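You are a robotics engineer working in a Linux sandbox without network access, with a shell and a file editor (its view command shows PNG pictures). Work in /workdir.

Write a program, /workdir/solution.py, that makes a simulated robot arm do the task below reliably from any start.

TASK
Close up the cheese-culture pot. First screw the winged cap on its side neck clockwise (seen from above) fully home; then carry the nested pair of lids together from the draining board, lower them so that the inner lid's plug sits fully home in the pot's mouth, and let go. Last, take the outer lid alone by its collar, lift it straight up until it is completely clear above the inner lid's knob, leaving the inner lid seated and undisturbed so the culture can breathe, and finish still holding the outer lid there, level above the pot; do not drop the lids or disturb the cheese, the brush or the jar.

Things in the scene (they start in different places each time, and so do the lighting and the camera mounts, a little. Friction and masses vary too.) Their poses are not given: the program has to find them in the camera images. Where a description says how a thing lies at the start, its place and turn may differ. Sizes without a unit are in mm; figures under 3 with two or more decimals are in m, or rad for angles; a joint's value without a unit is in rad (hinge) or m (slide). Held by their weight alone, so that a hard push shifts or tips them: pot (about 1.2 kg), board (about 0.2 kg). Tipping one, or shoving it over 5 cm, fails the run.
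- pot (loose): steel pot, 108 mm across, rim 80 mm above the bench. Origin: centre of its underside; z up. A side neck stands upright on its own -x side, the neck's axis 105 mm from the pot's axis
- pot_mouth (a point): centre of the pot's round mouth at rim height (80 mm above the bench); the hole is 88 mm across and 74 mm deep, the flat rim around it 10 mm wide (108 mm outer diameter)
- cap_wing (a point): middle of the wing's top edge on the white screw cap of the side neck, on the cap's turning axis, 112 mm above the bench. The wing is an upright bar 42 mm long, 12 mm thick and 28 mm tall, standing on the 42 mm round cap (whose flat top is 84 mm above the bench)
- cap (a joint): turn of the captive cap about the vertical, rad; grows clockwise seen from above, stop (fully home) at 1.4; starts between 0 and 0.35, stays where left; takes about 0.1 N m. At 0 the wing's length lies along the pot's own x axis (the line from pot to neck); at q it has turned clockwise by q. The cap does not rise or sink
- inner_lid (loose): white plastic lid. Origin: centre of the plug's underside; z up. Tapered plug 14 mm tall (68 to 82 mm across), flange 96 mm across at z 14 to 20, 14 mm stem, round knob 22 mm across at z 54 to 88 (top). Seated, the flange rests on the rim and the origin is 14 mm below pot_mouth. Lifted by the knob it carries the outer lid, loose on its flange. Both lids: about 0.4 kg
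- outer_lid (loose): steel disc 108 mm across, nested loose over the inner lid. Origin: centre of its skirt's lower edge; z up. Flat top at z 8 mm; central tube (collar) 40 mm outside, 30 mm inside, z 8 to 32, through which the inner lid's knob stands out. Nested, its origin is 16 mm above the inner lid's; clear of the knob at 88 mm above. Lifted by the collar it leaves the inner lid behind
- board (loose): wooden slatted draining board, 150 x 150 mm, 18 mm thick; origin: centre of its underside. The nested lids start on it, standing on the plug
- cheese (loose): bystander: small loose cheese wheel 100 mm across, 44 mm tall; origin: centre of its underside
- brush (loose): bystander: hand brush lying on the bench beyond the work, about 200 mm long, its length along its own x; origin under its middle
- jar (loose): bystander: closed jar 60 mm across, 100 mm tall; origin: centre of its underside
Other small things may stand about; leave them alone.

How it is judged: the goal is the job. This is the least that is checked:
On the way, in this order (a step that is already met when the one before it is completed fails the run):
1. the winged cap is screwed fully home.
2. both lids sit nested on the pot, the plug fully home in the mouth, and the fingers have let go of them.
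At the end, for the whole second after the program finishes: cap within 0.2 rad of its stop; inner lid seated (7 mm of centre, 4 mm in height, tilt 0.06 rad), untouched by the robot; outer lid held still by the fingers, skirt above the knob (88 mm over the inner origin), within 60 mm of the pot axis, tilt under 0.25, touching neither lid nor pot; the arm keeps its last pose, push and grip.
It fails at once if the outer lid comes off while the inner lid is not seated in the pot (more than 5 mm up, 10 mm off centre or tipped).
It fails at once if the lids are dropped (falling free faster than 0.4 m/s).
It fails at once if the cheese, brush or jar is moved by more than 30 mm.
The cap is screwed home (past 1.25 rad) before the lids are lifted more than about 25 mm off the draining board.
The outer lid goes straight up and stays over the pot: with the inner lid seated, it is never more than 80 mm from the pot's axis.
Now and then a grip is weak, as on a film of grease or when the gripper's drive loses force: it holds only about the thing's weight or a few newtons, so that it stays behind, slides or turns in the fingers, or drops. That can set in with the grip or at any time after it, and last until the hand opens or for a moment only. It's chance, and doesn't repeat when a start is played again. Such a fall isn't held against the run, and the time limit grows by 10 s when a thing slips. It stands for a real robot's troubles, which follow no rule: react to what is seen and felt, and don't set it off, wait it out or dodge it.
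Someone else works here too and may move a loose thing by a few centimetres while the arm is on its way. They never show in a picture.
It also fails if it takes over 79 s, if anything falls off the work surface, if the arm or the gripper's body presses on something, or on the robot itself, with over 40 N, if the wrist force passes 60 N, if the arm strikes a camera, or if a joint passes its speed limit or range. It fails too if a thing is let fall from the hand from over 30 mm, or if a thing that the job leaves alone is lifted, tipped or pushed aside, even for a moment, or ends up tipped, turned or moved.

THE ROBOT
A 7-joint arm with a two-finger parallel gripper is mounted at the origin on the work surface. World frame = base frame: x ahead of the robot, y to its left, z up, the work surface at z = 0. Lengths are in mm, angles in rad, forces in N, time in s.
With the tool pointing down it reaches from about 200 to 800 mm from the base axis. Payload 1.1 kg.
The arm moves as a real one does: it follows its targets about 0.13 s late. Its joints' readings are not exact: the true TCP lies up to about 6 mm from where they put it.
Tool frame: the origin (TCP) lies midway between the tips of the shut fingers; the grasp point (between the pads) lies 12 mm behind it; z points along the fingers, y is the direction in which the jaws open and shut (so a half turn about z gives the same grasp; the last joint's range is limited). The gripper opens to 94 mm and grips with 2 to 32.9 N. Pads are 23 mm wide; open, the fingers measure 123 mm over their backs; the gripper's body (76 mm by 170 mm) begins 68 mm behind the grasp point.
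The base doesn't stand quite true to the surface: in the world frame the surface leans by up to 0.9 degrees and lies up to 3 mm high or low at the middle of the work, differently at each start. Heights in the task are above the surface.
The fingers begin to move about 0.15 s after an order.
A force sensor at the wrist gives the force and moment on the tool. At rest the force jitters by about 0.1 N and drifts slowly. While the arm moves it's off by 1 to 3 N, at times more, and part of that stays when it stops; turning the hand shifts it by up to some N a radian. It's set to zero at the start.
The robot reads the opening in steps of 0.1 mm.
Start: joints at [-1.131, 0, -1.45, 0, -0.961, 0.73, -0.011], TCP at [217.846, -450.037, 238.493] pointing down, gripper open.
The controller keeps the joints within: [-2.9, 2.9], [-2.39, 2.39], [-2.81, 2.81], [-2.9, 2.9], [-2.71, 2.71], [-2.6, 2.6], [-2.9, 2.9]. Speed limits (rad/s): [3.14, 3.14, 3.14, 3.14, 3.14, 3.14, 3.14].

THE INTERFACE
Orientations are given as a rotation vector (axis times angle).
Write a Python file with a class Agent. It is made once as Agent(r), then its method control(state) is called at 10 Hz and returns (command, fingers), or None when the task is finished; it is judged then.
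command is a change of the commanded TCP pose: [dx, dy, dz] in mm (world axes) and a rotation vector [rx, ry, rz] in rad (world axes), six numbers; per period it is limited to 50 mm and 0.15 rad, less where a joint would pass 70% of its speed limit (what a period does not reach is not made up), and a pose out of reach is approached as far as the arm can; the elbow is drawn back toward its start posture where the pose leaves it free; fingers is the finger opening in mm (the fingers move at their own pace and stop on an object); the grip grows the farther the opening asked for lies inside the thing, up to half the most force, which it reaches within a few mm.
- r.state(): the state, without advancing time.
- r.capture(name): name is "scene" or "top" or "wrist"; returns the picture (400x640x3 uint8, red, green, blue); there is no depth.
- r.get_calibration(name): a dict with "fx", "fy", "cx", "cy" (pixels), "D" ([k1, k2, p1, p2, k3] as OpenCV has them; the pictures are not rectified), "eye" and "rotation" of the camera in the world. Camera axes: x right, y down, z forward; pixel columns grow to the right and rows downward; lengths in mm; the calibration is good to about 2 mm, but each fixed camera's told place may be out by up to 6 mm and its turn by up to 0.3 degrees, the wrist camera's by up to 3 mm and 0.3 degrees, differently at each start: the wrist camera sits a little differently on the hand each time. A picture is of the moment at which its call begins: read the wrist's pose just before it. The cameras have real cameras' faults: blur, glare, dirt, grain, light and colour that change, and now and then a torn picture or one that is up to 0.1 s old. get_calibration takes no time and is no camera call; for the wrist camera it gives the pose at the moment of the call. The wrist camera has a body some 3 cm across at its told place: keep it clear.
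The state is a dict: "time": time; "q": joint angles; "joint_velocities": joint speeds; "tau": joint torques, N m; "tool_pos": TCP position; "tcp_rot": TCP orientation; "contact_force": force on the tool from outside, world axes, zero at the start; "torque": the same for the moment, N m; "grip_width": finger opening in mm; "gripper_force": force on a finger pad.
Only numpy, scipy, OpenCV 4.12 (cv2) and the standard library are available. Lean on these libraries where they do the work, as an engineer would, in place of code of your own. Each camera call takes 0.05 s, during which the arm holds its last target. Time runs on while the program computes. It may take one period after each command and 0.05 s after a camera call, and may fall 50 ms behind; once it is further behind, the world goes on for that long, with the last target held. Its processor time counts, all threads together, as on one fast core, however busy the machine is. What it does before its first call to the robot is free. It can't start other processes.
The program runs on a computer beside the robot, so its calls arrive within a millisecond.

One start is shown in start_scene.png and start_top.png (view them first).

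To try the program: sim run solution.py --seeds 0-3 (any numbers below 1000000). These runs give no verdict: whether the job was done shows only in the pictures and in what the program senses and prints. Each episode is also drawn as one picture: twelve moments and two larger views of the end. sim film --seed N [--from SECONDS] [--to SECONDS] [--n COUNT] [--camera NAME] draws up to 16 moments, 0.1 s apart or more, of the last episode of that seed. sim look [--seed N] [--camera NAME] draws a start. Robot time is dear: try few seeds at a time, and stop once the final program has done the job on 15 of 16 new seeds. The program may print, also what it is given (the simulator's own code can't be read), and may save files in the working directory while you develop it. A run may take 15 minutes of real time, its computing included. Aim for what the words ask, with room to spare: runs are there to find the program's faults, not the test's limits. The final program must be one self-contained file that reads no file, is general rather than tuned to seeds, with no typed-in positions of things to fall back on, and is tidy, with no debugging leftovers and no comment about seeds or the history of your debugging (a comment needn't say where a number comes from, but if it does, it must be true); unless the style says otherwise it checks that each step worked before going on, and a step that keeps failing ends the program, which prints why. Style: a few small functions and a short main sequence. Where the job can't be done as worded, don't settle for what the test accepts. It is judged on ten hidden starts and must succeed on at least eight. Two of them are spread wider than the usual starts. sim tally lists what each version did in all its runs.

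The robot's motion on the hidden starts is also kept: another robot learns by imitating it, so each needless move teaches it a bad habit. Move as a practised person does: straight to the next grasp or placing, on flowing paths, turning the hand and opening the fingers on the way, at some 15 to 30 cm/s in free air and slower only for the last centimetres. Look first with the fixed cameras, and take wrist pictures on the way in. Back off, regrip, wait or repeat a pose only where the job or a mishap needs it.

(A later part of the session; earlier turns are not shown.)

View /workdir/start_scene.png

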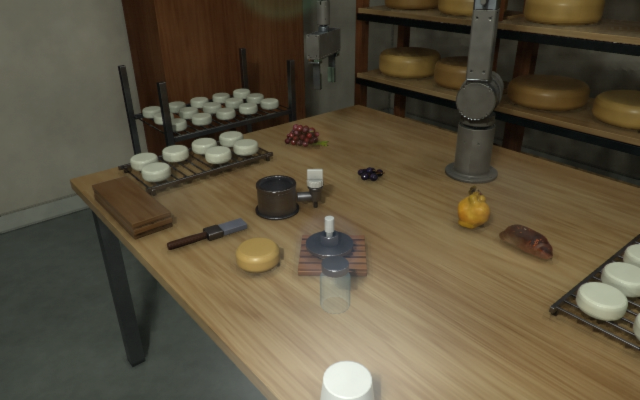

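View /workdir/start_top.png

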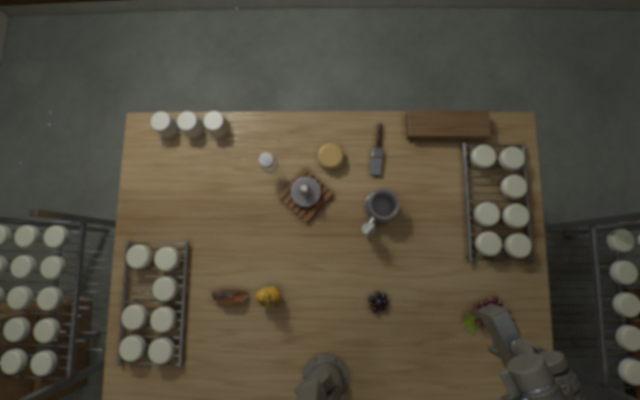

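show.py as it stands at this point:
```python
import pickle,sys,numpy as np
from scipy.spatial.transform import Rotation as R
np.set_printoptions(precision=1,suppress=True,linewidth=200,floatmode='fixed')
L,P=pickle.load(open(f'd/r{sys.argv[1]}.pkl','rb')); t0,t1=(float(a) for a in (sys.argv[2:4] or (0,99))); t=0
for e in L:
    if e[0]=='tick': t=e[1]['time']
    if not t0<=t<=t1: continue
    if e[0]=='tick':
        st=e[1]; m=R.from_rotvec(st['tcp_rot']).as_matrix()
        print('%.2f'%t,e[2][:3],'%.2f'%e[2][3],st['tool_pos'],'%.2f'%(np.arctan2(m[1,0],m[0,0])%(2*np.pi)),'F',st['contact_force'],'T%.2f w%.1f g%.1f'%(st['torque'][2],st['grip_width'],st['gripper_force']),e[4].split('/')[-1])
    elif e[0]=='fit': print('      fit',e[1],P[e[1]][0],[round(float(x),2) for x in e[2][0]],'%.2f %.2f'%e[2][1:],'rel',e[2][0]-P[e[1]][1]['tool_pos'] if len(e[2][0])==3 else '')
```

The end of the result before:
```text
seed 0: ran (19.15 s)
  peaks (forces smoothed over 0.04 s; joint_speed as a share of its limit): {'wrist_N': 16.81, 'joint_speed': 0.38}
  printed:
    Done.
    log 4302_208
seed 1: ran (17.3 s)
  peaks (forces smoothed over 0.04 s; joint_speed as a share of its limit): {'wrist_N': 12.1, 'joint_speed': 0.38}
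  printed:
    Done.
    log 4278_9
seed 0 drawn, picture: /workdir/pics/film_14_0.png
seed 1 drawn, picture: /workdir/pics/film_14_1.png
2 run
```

```bash
cd /workdir; python3 show.py 4302_208
```

View /workdir/pics/film_14_0.png

```text
      fit 1 scene [540.89, -190.64, -0.11] 1.00 0.99 rel [ 323.2  259.0 -237.8]
      fit 1 scene [580.32, 328.02, 18.15] 1.00 0.88 rel [ 362.6  777.6 -219.5]
0.00 [ 221.6 -444.5  231.2] 2.06 [ 217.7 -449.6  237.7] 2.02 F [0.0 0.0 0.0] T-0.00 w94.0 g0.0 approach
0.20 [ 229.5 -434.1  219.9] 2.12 [ 217.7 -449.7  237.6] 2.03 F [-0.4  0.3  0.5] T-0.01 w94.0 g0.0 approach
0.30 [ 241.4 -418.6  213.5] 2.18 [ 220.1 -447.3  232.4] 2.05 F [-0.9 -0.6  0.8] T0.01 w89.6 g0.0 approach
0.40 [ 257.2 -398.0  212.0] 2.24 [ 226.9 -437.6  222.5] 2.11 F [-1.2 -0.3  0.2] T-0.01 w71.9 g0.0 approach
0.50 [ 273.6 -376.5  212.0] 2.29 [ 238.2 -424.0  215.2] 2.16 F [-0.6 -0.5 -0.1] T-0.01 w52.0 g0.0 approach
0.60 [ 290.0 -355.1  212.0] 2.31 [ 252.8 -405.0  212.4] 2.22 F [-1.2 -0.3 -0.3] T0.00 w45.0 g0.0 approach
0.70 [ 306.4 -333.6  212.0] 2.31 [ 269.1 -384.3  212.2] 2.27 F [-1.2 -0.1 -0.1] T-0.01 w44.1 g0.0 approach
0.80 [ 322.8 -312.2  212.0] 2.31 [ 285.7 -363.1  212.4] 2.29 F [-1.0  0.2 -0.5] T0.01 w44.0 g0.0 approach
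0.90 [ 339.2 -290.7  212.0] 2.31 [ 302.3 -341.7  212.5] 2.30 F [-1.0 -0.4 -0.4] T-0.01 w44.0 g0.0 approach
1.00 [ 355.6 -269.3  212.0] 2.31 [ 318.9 -320.3  212.5] 2.30 F [-0.4  0.2 -0.6] T-0.00 w44.0 g0.0 approach
1.10 [ 372.0 -247.8  212.0] 2.31 [ 335.4 -298.9  212.5] 2.30 F [-0.5 -0.0 -0.3] T-0.01 w44.0 g0.0 approach
1.20 [ 388.4 -226.4  212.0] 2.31 [ 352.0 -277.6  212.5] 2.30 F [ 0.1  0.7 -0.4] T0.00 w44.0 g0.0 approach
1.30 [ 404.8 -204.9  212.0] 2.31 [ 368.0 -255.8  212.5] 2.30 F [-1.4 -0.2 -0.3] T-0.00 w44.0 g0.0 approach
1.40 [ 421.2 -183.5  212.0] 2.31 [ 382.7 -233.3  212.2] 2.30 F [-0.4  1.0 -0.3] T0.00 w44.0 g0.0 approach
1.50 [ 437.4 -162.2  212.0] 2.31 [ 397.4 -211.0  211.2] 2.30 F [-0.5  0.9 -0.2] T0.00 w44.0 g0.0 approach
1.60 [ 450.6 -145.0  209.6] 2.31 [ 413.8 -189.8  211.2] 2.30 F [-0.5  0.8  0.1] T0.00 w44.0 g0.0 approach
1.70 [ 460.7 -131.8  200.7] 2.31 [ 429.9 -169.2  211.0] 2.30 F [-0.5  0.2 -0.0] T-0.00 w44.0 g0.0 approach
1.80 [ 467.8 -122.5  190.8] 2.31 [ 444.0 -151.2  208.8] 2.30 F [-0.6  0.5  0.1] T0.01 w44.0 g0.0 approach
1.90 [ 472.0 -117.0  181.3] 2.31 [ 453.9 -136.6  201.9] 2.30 F [-0.2  0.3 -0.3] T-0.01 w44.0 g0.0 approach
2.00 [ 473.2 -115.5  172.9] 2.31 [ 463.8 -126.6  194.4] 2.30 F [-0.4  0.3 -0.1] T-0.01 w44.0 g0.0 approach
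      fit 2 wrist [553.66, -184.74, 4.91] 0.72 0.53 rel [  82.1  -64.4 -182.4]
      fit 2 wrist [-0.65, -0.89] 0.85 0.50 rel 
2.10 [ 470.6 -120.3  158.0] 2.27 [ 471.6 -120.4  187.3] 2.31 F [-0.3  0.3  0.5] T0.00 w44.0 g0.0 approach
2.25 [ 470.3 -121.0  144.5] 2.25 [ 473.5 -117.0  174.6] 2.30 F [-0.5 -0.3  0.8] T0.01 w44.0 g0.0 approach
      fit 3 wrist [553.05, -185.29, 4.09] 0.66 0.52 rel [  79.8  -68.4 -158.8]
      fit 3 wrist [-0.67, -0.89] 0.79 0.48 rel 
2.35 [ 470.5 -120.4  136.1] 2.25 [ 473.2 -116.8  162.9] 2.28 F [-0.3  0.0 -0.2] T-0.01 w44.0 g0.0 approach
2.50 [ 470.5 -120.4  125.8] 2.25 [ 470.4 -117.8  145.4] 2.26 F [-0.8  0.0 -0.5] T-0.01 w44.0 g0.0 approach
      fit 4 wrist [553.3, -185.19, 4.69] 0.64 0.47 rel [  82.0  -66.2 -133.6]
      fit 4 wrist [-0.52, -0.92] 0.75 0.35 rel 
2.60 [ 470.7 -120.3  116.6] 2.25 [ 471.3 -119.0  138.3] 2.26 F [-0.5 -0.2  0.1] T0.01 w44.0 g0.0 approach
2.75 [ 470.7 -120.3  109.4] 2.25 [ 470.6 -119.9  126.4] 2.25 F [-0.5  0.4 -0.4] T0.00 w44.0 g0.0 approach
2.85 [ 470.7 -120.3  103.4] 2.25 [ 471.2 -120.5  119.3] 2.25 F [-0.3 -0.4  0.2] T-0.00 w44.0 g0.0 approach
2.95 [ 470.7 -120.3   97.9] 2.25 [ 470.9 -120.6  111.7] 2.25 F [-0.1  0.2  0.2] T-0.01 w44.0 g0.0 approach
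3.05 [ 470.7 -120.3   95.0] 2.25 [ 470.8 -120.7  105.3] 2.25 F [-0.2 -0.1  0.2] T0.01 w44.0 g0.0 approach
3.15 [ 470.7 -120.3   95.0] 2.25 [ 470.8 -120.7   99.9] 2.25 F [-0.3 -0.0 -0.5] T-0.01 w44.0 g0.0 grip
3.25 [ 470.7 -120.3   95.0] 2.25 [ 470.6 -120.7   96.5] 2.25 F [-0.3 -0.1  0.0] T0.00 w44.0 g0.0 grip
3.35 [ 470.7 -120.3   95.0] 2.25 [ 470.7 -120.7   95.8] 2.25 F [-0.5 -0.0  0.2] T-0.01 w39.6 g0.0 grip
3.45 [ 470.7 -120.3   95.0] 2.25 [ 470.9 -120.7   95.8] 2.25 F [-0.5  0.1  0.0] T-0.01 w21.9 g0.0 grip
3.55 [ 470.7 -120.3   95.0] 2.25 [ 471.0 -120.7   95.8] 2.25 F [-0.6  0.9  0.3] T0.07 w11.9 g16.4 grip
3.65 [ 470.7 -120.3   95.0] 2.21 [ 471.0 -120.7   95.8] 2.25 F [-0.7  1.1  0.5] T0.08 w11.9 g16.4 screw_cap
3.75 [ 470.7 -120.3   95.0] 2.13 [ 471.0 -120.7   95.8] 2.24 F [-0.7  1.1  0.2] T0.08 w11.9 g16.4 screw_cap
3.85 [ 470.7 -120.3   95.0] 2.01 [ 471.0 -120.7   95.8] 2.21 F [-0.4  0.8  0.6] T0.09 w11.9 g16.4 screw_cap
3.95 [ 470.7 -120.3   95.0] 1.89 [ 471.0 -120.7   95.8] 2.14 F [-0.6  1.2  0.3] T0.11 w11.9 g16.4 screw_cap
4.05 [ 470.7 -120.3   95.0] 1.77 [ 471.0 -120.7   95.8] 2.03 F [-0.2  1.0  0.5] T0.11 w11.9 g16.4 screw_cap
4.15 [ 470.7 -120.3   95.0] 1.65 [ 471.0 -120.7   95.8] 1.91 F [-0.1  0.7  0.4] T0.11 w11.9 g16.4 screw_cap
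4.25 [ 470.7 -120.3   95.0] 1.53 [ 471.0 -120.7   95.8] 1.80 F [0.1 0.5 0.9] T0.12 w11.9 g16.4 screw_cap
4.35 [ 470.7 -120.3   95.0] 1.41 [ 471.0 -120.7   95.8] 1.68 F [ 0.1  0.5 -0.0] T0.13 w11.9 g16.4 screw_cap
4.45 [ 470.7 -120.3   95.0] 1.29 [ 471.0 -120.7   95.8] 1.56 F [0.5 1.1 0.1] T0.11 w11.9 g16.4 screw_cap
4.55 [ 470.7 -120.3   95.0] 1.21 [ 471.0 -120.7   95.8] 1.44 F [0.8 1.4 0.2] T0.11 w11.9 g16.4 screw_cap
4.65 [ 470.7 -120.3   95.0] 1.15 [ 471.0 -120.7   95.8] 1.32 F [0.7 0.7 0.4] T0.09 w11.9 g16.4 screw_cap
4.75 [ 470.7 -120.3   95.0] 1.12 [ 471.0 -120.7   95.8] 1.23 F [0.3 0.2 0.9] T0.10 w11.9 g16.4 screw_cap
4.85 [ 470.7 -120.3   95.0] 1.10 [ 471.0 -120.7   95.8] 1.17 F [0.6 0.3 0.5] T0.09 w11.9 g16.4 screw_cap
4.95 [ 470.7 -120.3   95.0] 1.07 [ 471.0 -120.7   95.8] 1.13 F [0.7 0.8 0.5] T0.09 w11.9 g16.4 screw_cap
5.05 [ 470.7 -120.3   95.0] 1.05 [ 471.0 -120.7   95.8] 1.10 F [0.5 0.5 0.6] T0.08 w11.9 g16.4 screw_cap
5.15 [ 470.7 -120.3   95.0] 1.02 [ 471.0 -120.7   95.8] 1.08 F [-0.7  0.7  0.6] T0.13 w11.9 g16.4 screw_cap
5.25 [ 470.8 -120.4   95.0] 1.00 [ 471.7 -120.9   95.8] 1.05 F [ 1.5 -0.2  1.8] T0.12 w11.9 g16.4 screw_cap
5.35 [ 470.8 -120.4   95.0] 0.98 [ 471.9 -120.9   95.8] 1.03 F [2.0 0.4 1.1] T0.12 w11.9 g16.4 screw_cap
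5.45 [ 470.8 -120.4   95.0] 0.98 [ 471.9 -120.9   95.8] 1.00 F [2.0 0.1 0.9] T0.13 w11.9 g16.4 release
5.55 [ 470.8 -120.4   95.0] 0.98 [ 471.9 -120.9   95.8] 0.98 F [2.1 0.1 1.0] T0.12 w11.9 g16.4 release
5.65 [ 470.8 -120.4   95.0] 0.98 [ 471.5 -120.9   95.8] 0.98 F [ 0.8 -0.5 -0.0] T-0.00 w16.3 g0.0 release
5.75 [ 470.8 -120.4  101.5] 0.98 [ 471.4 -120.9   95.8] 0.98 F [ 1.1 -1.1 -0.2] T-0.01 w34.0 g0.0 approach
5.85 [ 470.8 -120.4  114.5] 0.98 [ 471.0 -120.8   95.8] 0.98 F [ 1.3 -1.1 -0.2] T0.00 w42.8 g0.0 approach
5.95 [ 470.8 -120.4  134.0] 0.98 [ 467.7 -119.9   96.0] 0.98 F [ 1.6 -1.0 -1.0] T0.01 w48.3 g0.0 approach
6.05 [ 470.8 -120.4  154.0] 0.98 [ 465.8 -119.4  105.8] 0.98 F [ 0.8 -0.8 -1.0] T-0.00 w55.1 g0.0 approach
6.15 [ 472.7 -114.1  174.0] 0.98 [ 468.6 -120.1  126.7] 0.98 F [ 0.9 -0.7  0.2] T-0.00 w55.9 g0.0 approach
6.25 [ 476.3 -101.6  189.3] 0.98 [ 470.7 -120.7  149.6] 0.97 F [ 0.5 -1.2  0.2] T-0.01 w55.9 g0.0 approach
6.35 [481.8 -82.9 199.6] 0.98 [ 472.0 -119.1  170.2] 0.97 F [ 0.6 -1.9  0.6] T-0.00 w56.0 g0.0 approach
6.45 [489.0 -58.0 205.1] 0.98 [ 475.5 -108.8  186.6] 0.96 F [ 0.8 -1.4  0.1] T0.01 w56.0 g0.0 approach
6.55 [496.6 -32.1 206.0] 0.98 [480.9 -91.0 198.5] 0.96 F [-0.0 -2.2 -0.2] T-0.00 w56.0 g0.0 approach
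6.65 [504.2  -6.1 206.0] 0.98 [488.1 -68.2 208.0] 0.96 F [ 1.8 -1.5  0.3] T-0.00 w56.0 g0.0 approach
6.75 [511.7  19.8 206.0] 0.98 [494.5 -42.7 211.6] 0.97 F [ 1.1 -1.3  0.3] T0.00 w56.0 g0.0 approach
6.85 [519.3  45.7 206.0] 0.98 [500.9 -16.8 211.7] 0.97 F [ 1.8 -1.2  0.7] T-0.01 w56.0 g0.0 approach
6.95 [526.9  71.6 206.0] 0.98 [508.6   9.0 211.6] 0.97 F [ 0.7 -1.1  0.4] T0.01 w56.0 g0.0 approach
7.05 [534.4  97.5 206.0] 0.98 [516.3  34.8 211.7] 0.97 F [ 1.0 -1.5  0.5] T0.00 w56.0 g0.0 approach
7.15 [542.0 123.5 206.0] 0.98 [524.1  60.6 211.8] 0.97 F [ 1.5 -0.5  0.9] T-0.00 w56.0 g0.0 approach
7.25 [549.5 149.4 206.0] 0.98 [531.9  86.4 211.9] 0.97 F [ 0.7 -0.8 -0.8] T0.01 w56.0 g0.0 approach
7.35 [557.1 175.3 206.0] 0.98 [539.6 112.2 212.0] 0.97 F [ 1.7 -1.1  0.5] T-0.01 w56.0 g0.0 approach
7.45 [564.7 201.2 206.0] 0.98 [547.4 138.0 212.1] 0.97 F [ 0.7 -0.2 -0.1] T-0.00 w56.0 g0.0 approach
7.55 [572.2 227.1 206.0] 0.98 [555.2 163.8 212.2] 0.97 F [ 1.6 -0.7 -0.3] T-0.00 w56.0 g0.0 approach
7.65 [579.8 253.1 206.0] 0.98 [563.0 189.7 212.3] 0.97 F [ 0.4 -1.4 -0.3] T-0.01 w56.0 g0.0 approach
7.75 [587.3 278.9 206.0] 0.98 [570.7 215.5 212.5] 0.97 F [ 0.4 -0.9  0.2] T0.00 w56.0 g0.0 approach
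7.85 [593.4 299.8 205.0] 0.98 [578.5 241.3 212.6] 0.97 F [ 1.6 -0.9  0.2] T-0.00 w56.0 g0.0 approach
7.95 [598.2 316.0 197.6] 0.98 [586.2 266.7 212.6] 0.97 F [ 0.7 -0.5  0.4] T-0.01 w56.0 g0.0 approach
8.05 [601.5 327.3 187.0] 0.98 [592.9 288.9 211.2] 0.97 F [ 1.0 -0.2 -0.2] T-0.00 w56.0 g0.0 approach
8.15 [603.4 334.0 176.9] 0.98 [598.2 306.5 205.5] 0.97 F [ 0.5 -1.1  0.2] T-0.01 w56.0 g0.0 approach
      fit 5 wrist [594.96, 338.78, 28.78] 0.82 0.61 rel [  -6.8   19.5 -167.0]
8.25 [597.0 337.6 160.4] 0.98 [601.7 319.3 195.8] 0.97 F [ 1.4 -1.2  0.2] T-0.00 w56.0 g0.0 approach
8.40 [595.0 338.8 146.6] 0.98 [603.1 330.6 180.8] 0.97 F [ 1.1 -1.2  0.6] T0.01 w56.0 g0.0 approach
      fit 6 wrist [594.82, 339.16, 29.11] 0.80 0.55 rel [  -7.2    2.9 -140.8]
8.50 [594.8 339.2 137.8] 0.98 [602.0 336.3 169.9] 0.97 F [ 1.3 -0.4  0.2] T0.00 w56.0 g0.0 approach
8.65 [594.8 339.2 126.6] 0.98 [595.3 337.9 150.1] 0.98 F [ 0.7 -1.8 -0.7] T-0.00 w56.0 g0.0 approach
      fit 7 wrist [594.8, 339.48, 28.45] 0.64 0.48 rel [  -1.1    0.4 -114.4]
8.75 [594.8 339.5 116.5] 0.98 [595.9 339.1 142.8] 0.98 F [ 1.7 -0.6  0.4] T-0.01 w56.0 g0.0 approach
8.90 [594.8 339.5 108.9] 0.98 [595.0 338.7 128.3] 0.98 F [ 0.9 -1.4 -0.3] T-0.00 w56.0 g0.0 approach
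9.00 [594.8 339.5 102.7] 0.98 [595.3 339.1 120.0] 0.98 F [ 1.0 -1.3  0.5] T0.00 w56.0 g0.0 approach
9.10 [594.8 339.5  97.2] 0.98 [595.0 339.0 111.5] 0.98 F [ 0.7 -1.0 -0.2] T-0.01 w56.0 g0.0 approach
9.20 [594.8 339.5  91.7] 0.98 [594.8 339.0 104.7] 0.98 F [ 1.2 -1.3 -0.2] T-0.00 w56.0 g0.0 approach
9.30 [594.8 339.5  86.2] 0.98 [595.0 339.1  99.0] 0.98 F [ 1.1 -1.1 -0.1] T-0.01 w56.0 g0.0 approach
9.40 [594.8 339.5  84.4] 0.98 [595.0 339.1  93.6] 0.98 F [ 0.7 -1.0  0.3] T0.00 w56.0 g0.0 approach
9.50 [594.8 339.5  84.4] 0.98 [594.9 339.1  88.4] 0.98 F [ 1.0 -0.9 -0.3] T-0.01 w56.0 g0.0 grip
9.60 [594.8 339.5  84.4] 0.98 [594.7 338.9  85.5] 0.98 F [ 1.2 -1.2  0.1] T0.00 w56.0 g0.0 grip
9.70 [594.8 339.5  84.4] 0.98 [594.9 339.0  85.1] 0.98 F [ 1.0 -1.1  0.1] T-0.01 w51.5 g0.0 grip
9.80 [594.8 339.5  84.4] 0.98 [594.9 339.1  85.1] 0.98 F [ 1.0 -1.1 -0.1] T-0.01 w33.9 g0.0 grip
9.90 [594.8 339.5  84.4] 0.98 [595.0 339.1  85.1] 0.98 F [ 1.1 -1.5  0.1] T-0.00 w21.5 g16.4 grip
      fit 8 wrist [594.68, 340.39, 27.55] 0.61 0.61 rel [ -0.3   1.3 -57.5]
      fit 9 scene [540.4, -191.62, 3.86] 1.00 1.00 rel [ -54.6 -530.7  -81.2]
10.00 [594.8 339.5  90.9] 0.98 [595.0 339.1  85.1] 0.98 F [ 1.2 -1.5  0.2] T-0.01 w21.5 g16.4 put_lids_on
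10.20 [594.8 339.5 103.9] 0.98 [595.0 339.1  85.1] 0.98 F [ 1.1 -1.6  0.2] T-0.00 w21.5 g16.4 put_lids_on
10.30 [594.8 339.5 123.4] 0.98 [594.0 338.6  85.1] 0.98 F [ 2.2 -0.8 -4.5] T-0.01 w21.5 g16.4 put_lids_on
      fit 10 wrist [589.43, 337.47, 33.48] 0.61 0.61 rel [ -0.9   0.9 -57.8]
      fit 11 scene [539.94, -191.8, 3.85] 1.00 0.99 rel [ -50.8 -528.6  -96.2]
10.40 [594.8 339.5 143.4] 0.98 [590.3 336.5  91.3] 0.98 F [ 0.0 -0.8 -5.9] T-0.01 w21.5 g16.4 put_lids_on
10.60 [594.3 333.0 160.3] 0.98 [595.6 339.5 123.9] 0.98 F [ 2.2 -0.7 -4.2] T-0.01 w21.5 g16.4 put_lids_on
10.70 [593.3 320.0 172.3] 0.98 [593.4 338.3 137.8] 0.98 F [ 1.6 -1.4 -3.9] T-0.00 w21.5 g16.4 put_lids_on
      fit 12 wrist [592.92, 338.49, 95.92] 0.62 0.61 rel [  0.5   1.3 -60.1]
      fit 13 scene [540.05, -191.69, 3.86] 1.00 1.00 rel [ -51.8 -525.4 -160.4]
10.80 [591.7 300.6 179.5] 0.98 [592.4 337.2 156.1] 0.98 F [ 0.1 -0.2 -3.4] T-0.00 w21.5 g16.4 put_lids_on
11.00 [589.8 276.7 181.7] 0.98 [593.7 322.4 178.0] 0.98 F [ 1.8  0.6 -4.0] T0.00 w21.5 g16.4 put_lids_on
11.10 [587.9 252.8 181.7] 0.98 [592.7 306.4 182.0] 0.98 F [ 1.2 -0.7 -4.3] T-0.01 w21.5 g16.4 put_lids_on
      fit 14 wrist [590.99, 284.94, 125.58] 0.61 0.58 rel [  0.1   1.7 -59.1]
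      fit 15 scene [539.61, -191.44, 3.83] 1.00 0.98 rel [ -50.5 -462.7 -181.7]
11.20 [586.1 228.8 181.7] 0.98 [590.8 283.3 184.7] 0.98 F [ 0.2  0.0 -4.4] T-0.00 w21.5 g16.4 put_lids_on
11.40 [584.2 204.9 181.7] 0.98 [589.1 251.3 185.7] 0.98 F [ 1.6  0.5 -4.0] T-0.01 w21.5 g16.4 put_lids_on
11.50 [582.3 181.0 181.7] 0.98 [587.1 234.0 183.4] 0.98 F [ 1.0 -0.4 -5.7] T0.00 w21.5 g16.4 put_lids_on
      fit 16 wrist [584.73, 212.24, 125.48] 0.61 0.59 rel [  0.1   1.7 -57.4]
      fit 17 scene [540.56, -191.33, 3.86] 1.00 1.00 rel [ -43.3 -389.9 -179.3]
11.60 [580.4 157.1 181.7] 0.98 [584.6 210.5 182.9] 0.98 F [ 0.5 -0.8 -4.0] T0.01 w21.5 g16.4 put_lids_on
11.80 [578.5 133.1 181.7] 0.98 [582.9 178.9 183.6] 0.98 F [ 1.4  0.8 -3.7] T-0.00 w21.5 g16.4 put_lids_on
11.90 [576.6 109.2 181.7] 0.98 [581.3 161.8 182.6] 0.98 F [ 1.6 -0.6 -4.3] T-0.01 w21.5 g16.4 put_lids_on
      fit 18 wrist [579.46, 140.48, 124.68] 0.61 0.61 rel [  0.4   1.8 -57.7]
      fit 19 scene [540.05, -191.83, 3.86] 1.00 1.00 rel [ -38.2 -318.6 -178.7]
12.00 [574.7  85.3 181.7] 0.98 [579.1 138.6 182.4] 0.98 F [ 1.3 -1.4 -4.7] T-0.00 w21.5 g16.4 put_lids_on
12.20 [572.8  61.4 181.7] 0.98 [577.0 106.9 183.0] 0.98 F [ 1.5  0.4 -3.4] T-0.00 w21.5 g16.4 put_lids_on
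12.30 [570.9  37.4 181.7] 0.98 [575.7  90.0 182.5] 0.98 F [ 0.8  0.1 -4.4] T-0.01 w21.5 g16.4 put_lids_on
      fit 20 wrist [574.22, 68.83, 122.24] 0.61 0.59 rel [  0.6   1.8 -60.1]
      fit 21 scene [540.36, -191.7, 3.82] 1.00 1.00 rel [ -32.4 -246.8 -178.7]
12.40 [569.0  13.5 181.7] 0.98 [573.6  67.0 182.4] 0.98 F [ 0.3 -0.3 -4.8] T-0.00 w21.5 g16.4 put_lids_on
12.60 [567.1 -10.4 181.7] 0.98 [571.2  34.9 182.7] 0.98 F [ 1.5  1.3 -3.7] T-0.01 w21.5 g16.4 put_lids_on
12.70 [565.2 -34.4 181.7] 0.98 [570.0  18.0 182.5] 0.98 F [ 0.9 -0.9 -4.0] T-0.01 w21.5 g16.4 put_lids_on
      fit 22 wrist [568.73, -3.06, 122.19] 0.61 0.59 rel [  0.7   1.9 -60.2]
      fit 23 scene [540.6, -190.4, 3.89] 1.00 0.86 rel [ -26.6 -173.5 -178.6]
12.80 [563.3 -58.3 181.7] 0.98 [568.1  -4.9 182.4] 0.98 F [ 0.7 -0.4 -4.0] T-0.00 w21.5 g16.4 put_lids_on
13.00 [561.4 -82.2 181.7] 0.98 [565.4 -36.8 182.5] 0.98 F [ 1.4  0.3 -3.9] T-0.01 w21.5 g16.4 put_lids_on
13.10 [ 559.6 -106.1  181.7] 0.98 [564.1 -53.7 182.5] 0.98 F [ 1.5  0.5 -4.4] T-0.00 w21.5 g16.4 put_lids_on
      fit 24 wrist [562.09, -74.67, 122.14] 0.62 0.62 rel [  0.7   1.8 -60.4]
      fit 25 scene [538.97, -189.87, 3.96] 1.00 0.66 rel [ -20.7 -101.6 -178.5]
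13.20 [ 557.7 -130.1  181.7] 0.98 [561.4 -76.5 182.5] 0.98 F [ 1.0 -0.7 -3.6] T-0.01 w21.5 g16.4 put_lids_on
13.40 [ 556.0 -150.9  181.7] 0.98 [ 556.3 -107.8  182.4] 0.98 F [ 1.1  1.3 -4.7] T-0.00 w21.5 g16.5 put_lids_on
13.50 [ 554.8 -166.8  181.7] 0.98 [ 555.5 -124.5  182.8] 0.98 F [ 0.8  0.0 -4.1] T0.00 w21.5 g16.4 put_lids_on
      fit 26 wrist [553.82, -144.75, 113.3] 0.64 0.50 rel [ -0.5   0.2 -69.4]
      fit 27 scene [539.4, -190.7, 3.94] 1.00 0.62 rel [ -14.1  -36.7 -178.6]
13.60 [ 553.9 -177.8  181.7] 0.98 [ 554.3 -144.9  182.7] 0.98 F [ 1.0 -1.1 -4.6] T0.02 w21.5 g16.4 put_lids_on
13.80 [ 553.4 -183.9  175.2] 0.98 [ 553.2 -167.9  182.5] 0.98 F [ 0.9 -0.7 -3.6] T-0.01 w21.5 g16.4 put_lids_on
13.90 [ 553.3 -185.2  165.3] 0.98 [ 553.5 -175.5  182.2] 0.98 F [ 0.8 -1.2 -3.2] T0.00 w21.5 g16.4 put_lids_on
      fit 28 wrist [552.96, -181.85, 107.33] 0.64 0.44 rel [ -0.5   0.6 -71.1]
      fit 29 scene [539.95, -192.83, 3.91] 1.00 0.80 rel [ -15.2   -7.8 -172.3]
14.00 [ 553.3 -185.2  158.3] 0.98 [ 553.4 -182.4  178.4] 0.98 F [ 0.1 -0.8 -3.5] T-0.01 w21.5 g16.4 put_lids_on
14.20 [ 553.3 -185.2  151.3] 0.98 [ 554.6 -186.4  168.2] 0.98 F [ 0.6 -0.7 -3.7] T-0.01 w21.5 g16.4 put_lids_on
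14.30 [ 553.3 -185.2  144.3] 0.98 [ 554.7 -186.4  162.1] 0.98 F [ 1.2 -0.7 -3.6] T-0.01 w21.5 g16.4 put_lids_on
14.40 [ 553.3 -185.2  137.6] 0.98 [ 554.0 -186.2  154.4] 0.98 F [ 1.3 -1.5 -4.0] T0.00 w21.5 g16.4 put_lids_on
14.50 [ 553.3 -185.2  133.7] 0.98 [ 553.5 -186.0  146.7] 0.98 F [ 1.2 -0.5 -3.6] T-0.00 w21.5 g16.4 put_lids_on
14.60 [ 553.3 -185.3  131.3] 0.98 [ 553.0 -186.0  140.3] 0.98 F [-1.0 -3.8 -1.5] T0.01 w21.5 g16.4 put_lids_on
14.70 [ 553.3 -185.3  131.3] 0.98 [ 554.0 -186.2  137.3] 0.98 F [-1.8 -0.9 10.0] T0.01 w21.5 g16.5 release
14.80 [ 553.3 -185.3  131.3] 0.98 [ 554.4 -186.4  137.3] 0.98 F [-4.5 -1.5 16.0] T0.05 w21.5 g16.5 release
14.90 [ 553.3 -185.3  131.3] 0.98 [ 555.7 -186.8  135.9] 0.98 F [ 1.4 -1.8  0.3] T-0.01 w25.9 g0.0 release
      fit 30 wrist [554.44, -185.01, 72.83] 0.61 0.35 rel [ -0.1   1.4 -60.2]
15.00 [ 553.3 -185.3  125.3] 0.98 [ 554.5 -186.4  133.0] 0.98 F [ 0.8 -1.1 -0.3] T-0.00 w43.7 g0.0 move_z
15.15 [ 553.3 -185.3  119.3] 0.98 [ 553.9 -186.1  131.7] 0.98 F [ 0.5 -0.8  0.4] T-0.01 w60.9 g0.0 move_z
15.25 [ 553.3 -185.3  113.3] 0.98 [ 553.7 -186.1  127.5] 0.98 F [ 1.2 -0.7  0.2] T-0.01 w61.9 g0.0 move_z
15.35 [ 553.3 -185.3  109.6] 0.98 [ 553.3 -185.9  121.2] 0.98 F [ 1.2 -1.2 -0.4] T-0.01 w62.0 g0.0 move_z
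15.45 [ 553.3 -185.3  109.6] 0.98 [ 553.1 -185.8  115.1] 0.98 F [ 1.3 -0.6  0.1] T0.00 w62.0 g0.0 grip
15.55 [ 553.3 -185.3  109.6] 0.98 [ 552.9 -185.8  111.0] 0.98 F [ 1.0 -1.4 -0.5] T-0.01 w62.0 g0.0 grip
15.65 [ 553.3 -185.3  109.6] 0.98 [ 553.0 -185.8  110.1] 0.98 F [ 1.4 -1.2 -0.2] T-0.00 w57.6 g0.0 grip
15.75 [ 553.3 -185.3  109.6] 0.98 [ 553.4 -186.0  110.2] 0.98 F [ 3.4 -2.4 -0.3] T-0.02 w39.9 g0.1 grip
15.85 [ 553.3 -185.3  109.6] 0.98 [ 553.4 -185.9  110.2] 0.98 F [ 1.1 -1.1  0.3] T-0.00 w38.8 g16.4 grip
15.95 [ 553.3 -185.3  112.6] 0.98 [ 553.4 -185.9  110.1] 0.98 F [ 1.1 -1.0  0.2] T0.01 w38.8 g16.4 lift_outer_lid
16.05 [ 553.3 -185.3  116.5] 0.98 [ 553.4 -185.9  110.1] 0.98 F [ 1.0 -1.1  0.2] T-0.00 w38.8 g16.4 lift_outer_lid
16.15 [ 553.3 -185.3  121.6] 0.98 [ 553.4 -185.8  110.2] 0.98 F [ 2.0 -1.1 -0.3] T-0.01 w38.8 g16.5 lift_outer_lid
16.25 [ 553.3 -185.3  128.2] 0.98 [ 551.8 -185.3  110.6] 0.98 F [ 1.6 -1.5 -2.2] T0.00 w38.8 g16.4 lift_outer_lid
16.35 [ 553.3 -185.3  136.7] 0.98 [ 551.0 -185.0  114.4] 0.98 F [ 1.1 -1.4 -2.1] T0.00 w38.8 g16.4 lift_outer_lid
16.45 [ 553.3 -185.3  147.7] 0.98 [ 551.8 -184.8  122.9] 0.98 F [ 0.7 -1.2 -1.9] T-0.01 w38.8 g16.4 lift_outer_lid
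16.55 [ 553.3 -185.3  158.7] 0.98 [ 552.9 -185.2  133.6] 0.98 F [ 0.9 -0.7 -1.9] T-0.01 w38.8 g16.4 lift_outer_lid
16.65 [ 553.3 -185.3  169.7] 0.98 [ 553.3 -185.4  145.5] 0.98 F [ 1.1 -0.9 -1.6] T0.00 w38.8 g16.4 lift_outer_lid
16.75 [ 553.3 -185.3  180.7] 0.98 [ 553.7 -185.5  157.3] 0.98 F [ 0.9 -0.8 -1.5] T-0.00 w38.8 g16.4 lift_outer_lid
16.85 [ 553.3 -185.3  191.7] 0.98 [ 553.7 -185.5  168.6] 0.98 F [ 1.3 -1.0 -1.3] T-0.01 w38.8 g16.4 lift_outer_lid
16.95 [ 553.3 -185.3  201.7] 0.98 [ 553.7 -185.5  179.6] 0.98 F [ 1.1 -1.4 -2.0] T0.01 w38.8 g16.4 lift_outer_lid
17.05 [ 553.3 -185.3  206.9] 0.98 [ 553.7 -185.5  190.5] 0.98 F [ 1.4 -1.2 -1.2] T0.01 w38.8 g16.4 lift_outer_lid
17.15 [ 553.3 -185.3  207.6] 0.98 [ 553.9 -185.5  200.4] 0.98 F [ 0.8 -0.6 -1.0] T-0.01 w38.8 g16.4 lift_outer_lid
17.25 [ 553.3 -185.3  207.6] 0.98 [ 554.1 -185.6  206.7] 0.98 F [ 0.9 -1.0 -1.2] T0.00 w38.8 g16.4 lift_outer_lid
17.35 [ 553.3 -185.3  207.6] 0.98 [ 553.9 -185.5  208.4] 0.98 F [ 1.2 -1.1 -1.8] T-0.01 w38.8 g16.4 lift_outer_lid
17.45 [ 553.3 -185.3  207.6] 0.98 [ 553.5 -185.4  208.4] 0.98 F [ 1.0 -1.1 -1.7] T0.01 w38.8 g16.4 lift_outer_lid
17.55 [ 553.3 -185.3  207.6] 0.98 [ 553.4 -185.4  208.4] 0.98 F [ 1.1 -1.2 -1.9] T0.01 w38.8 g16.4 lift_outer_lid
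17.65 [ 553.3 -185.3  207.6] 0.98 [ 553.4 -185.4  208.4] 0.98 F [ 1.0 -1.3 -2.0] T-0.01 w38.8 g16.4 lift_outer_lid
      fit 31 wrist [554.13, -183.45, 166.6] 0.56 0.48 rel [  0.7   1.9 -41.8]
      fit 32 scene [543.12, -189.81, 3.99] 1.00 0.57 rel [ -10.3   -4.4 -204.4]
17.75 [ 553.3 -185.3  207.6] 0.98 [ 553.4 -185.4  208.4] 0.98 F [ 1.0 -1.2 -1.9] T-0.00 w38.8 g16.4
```

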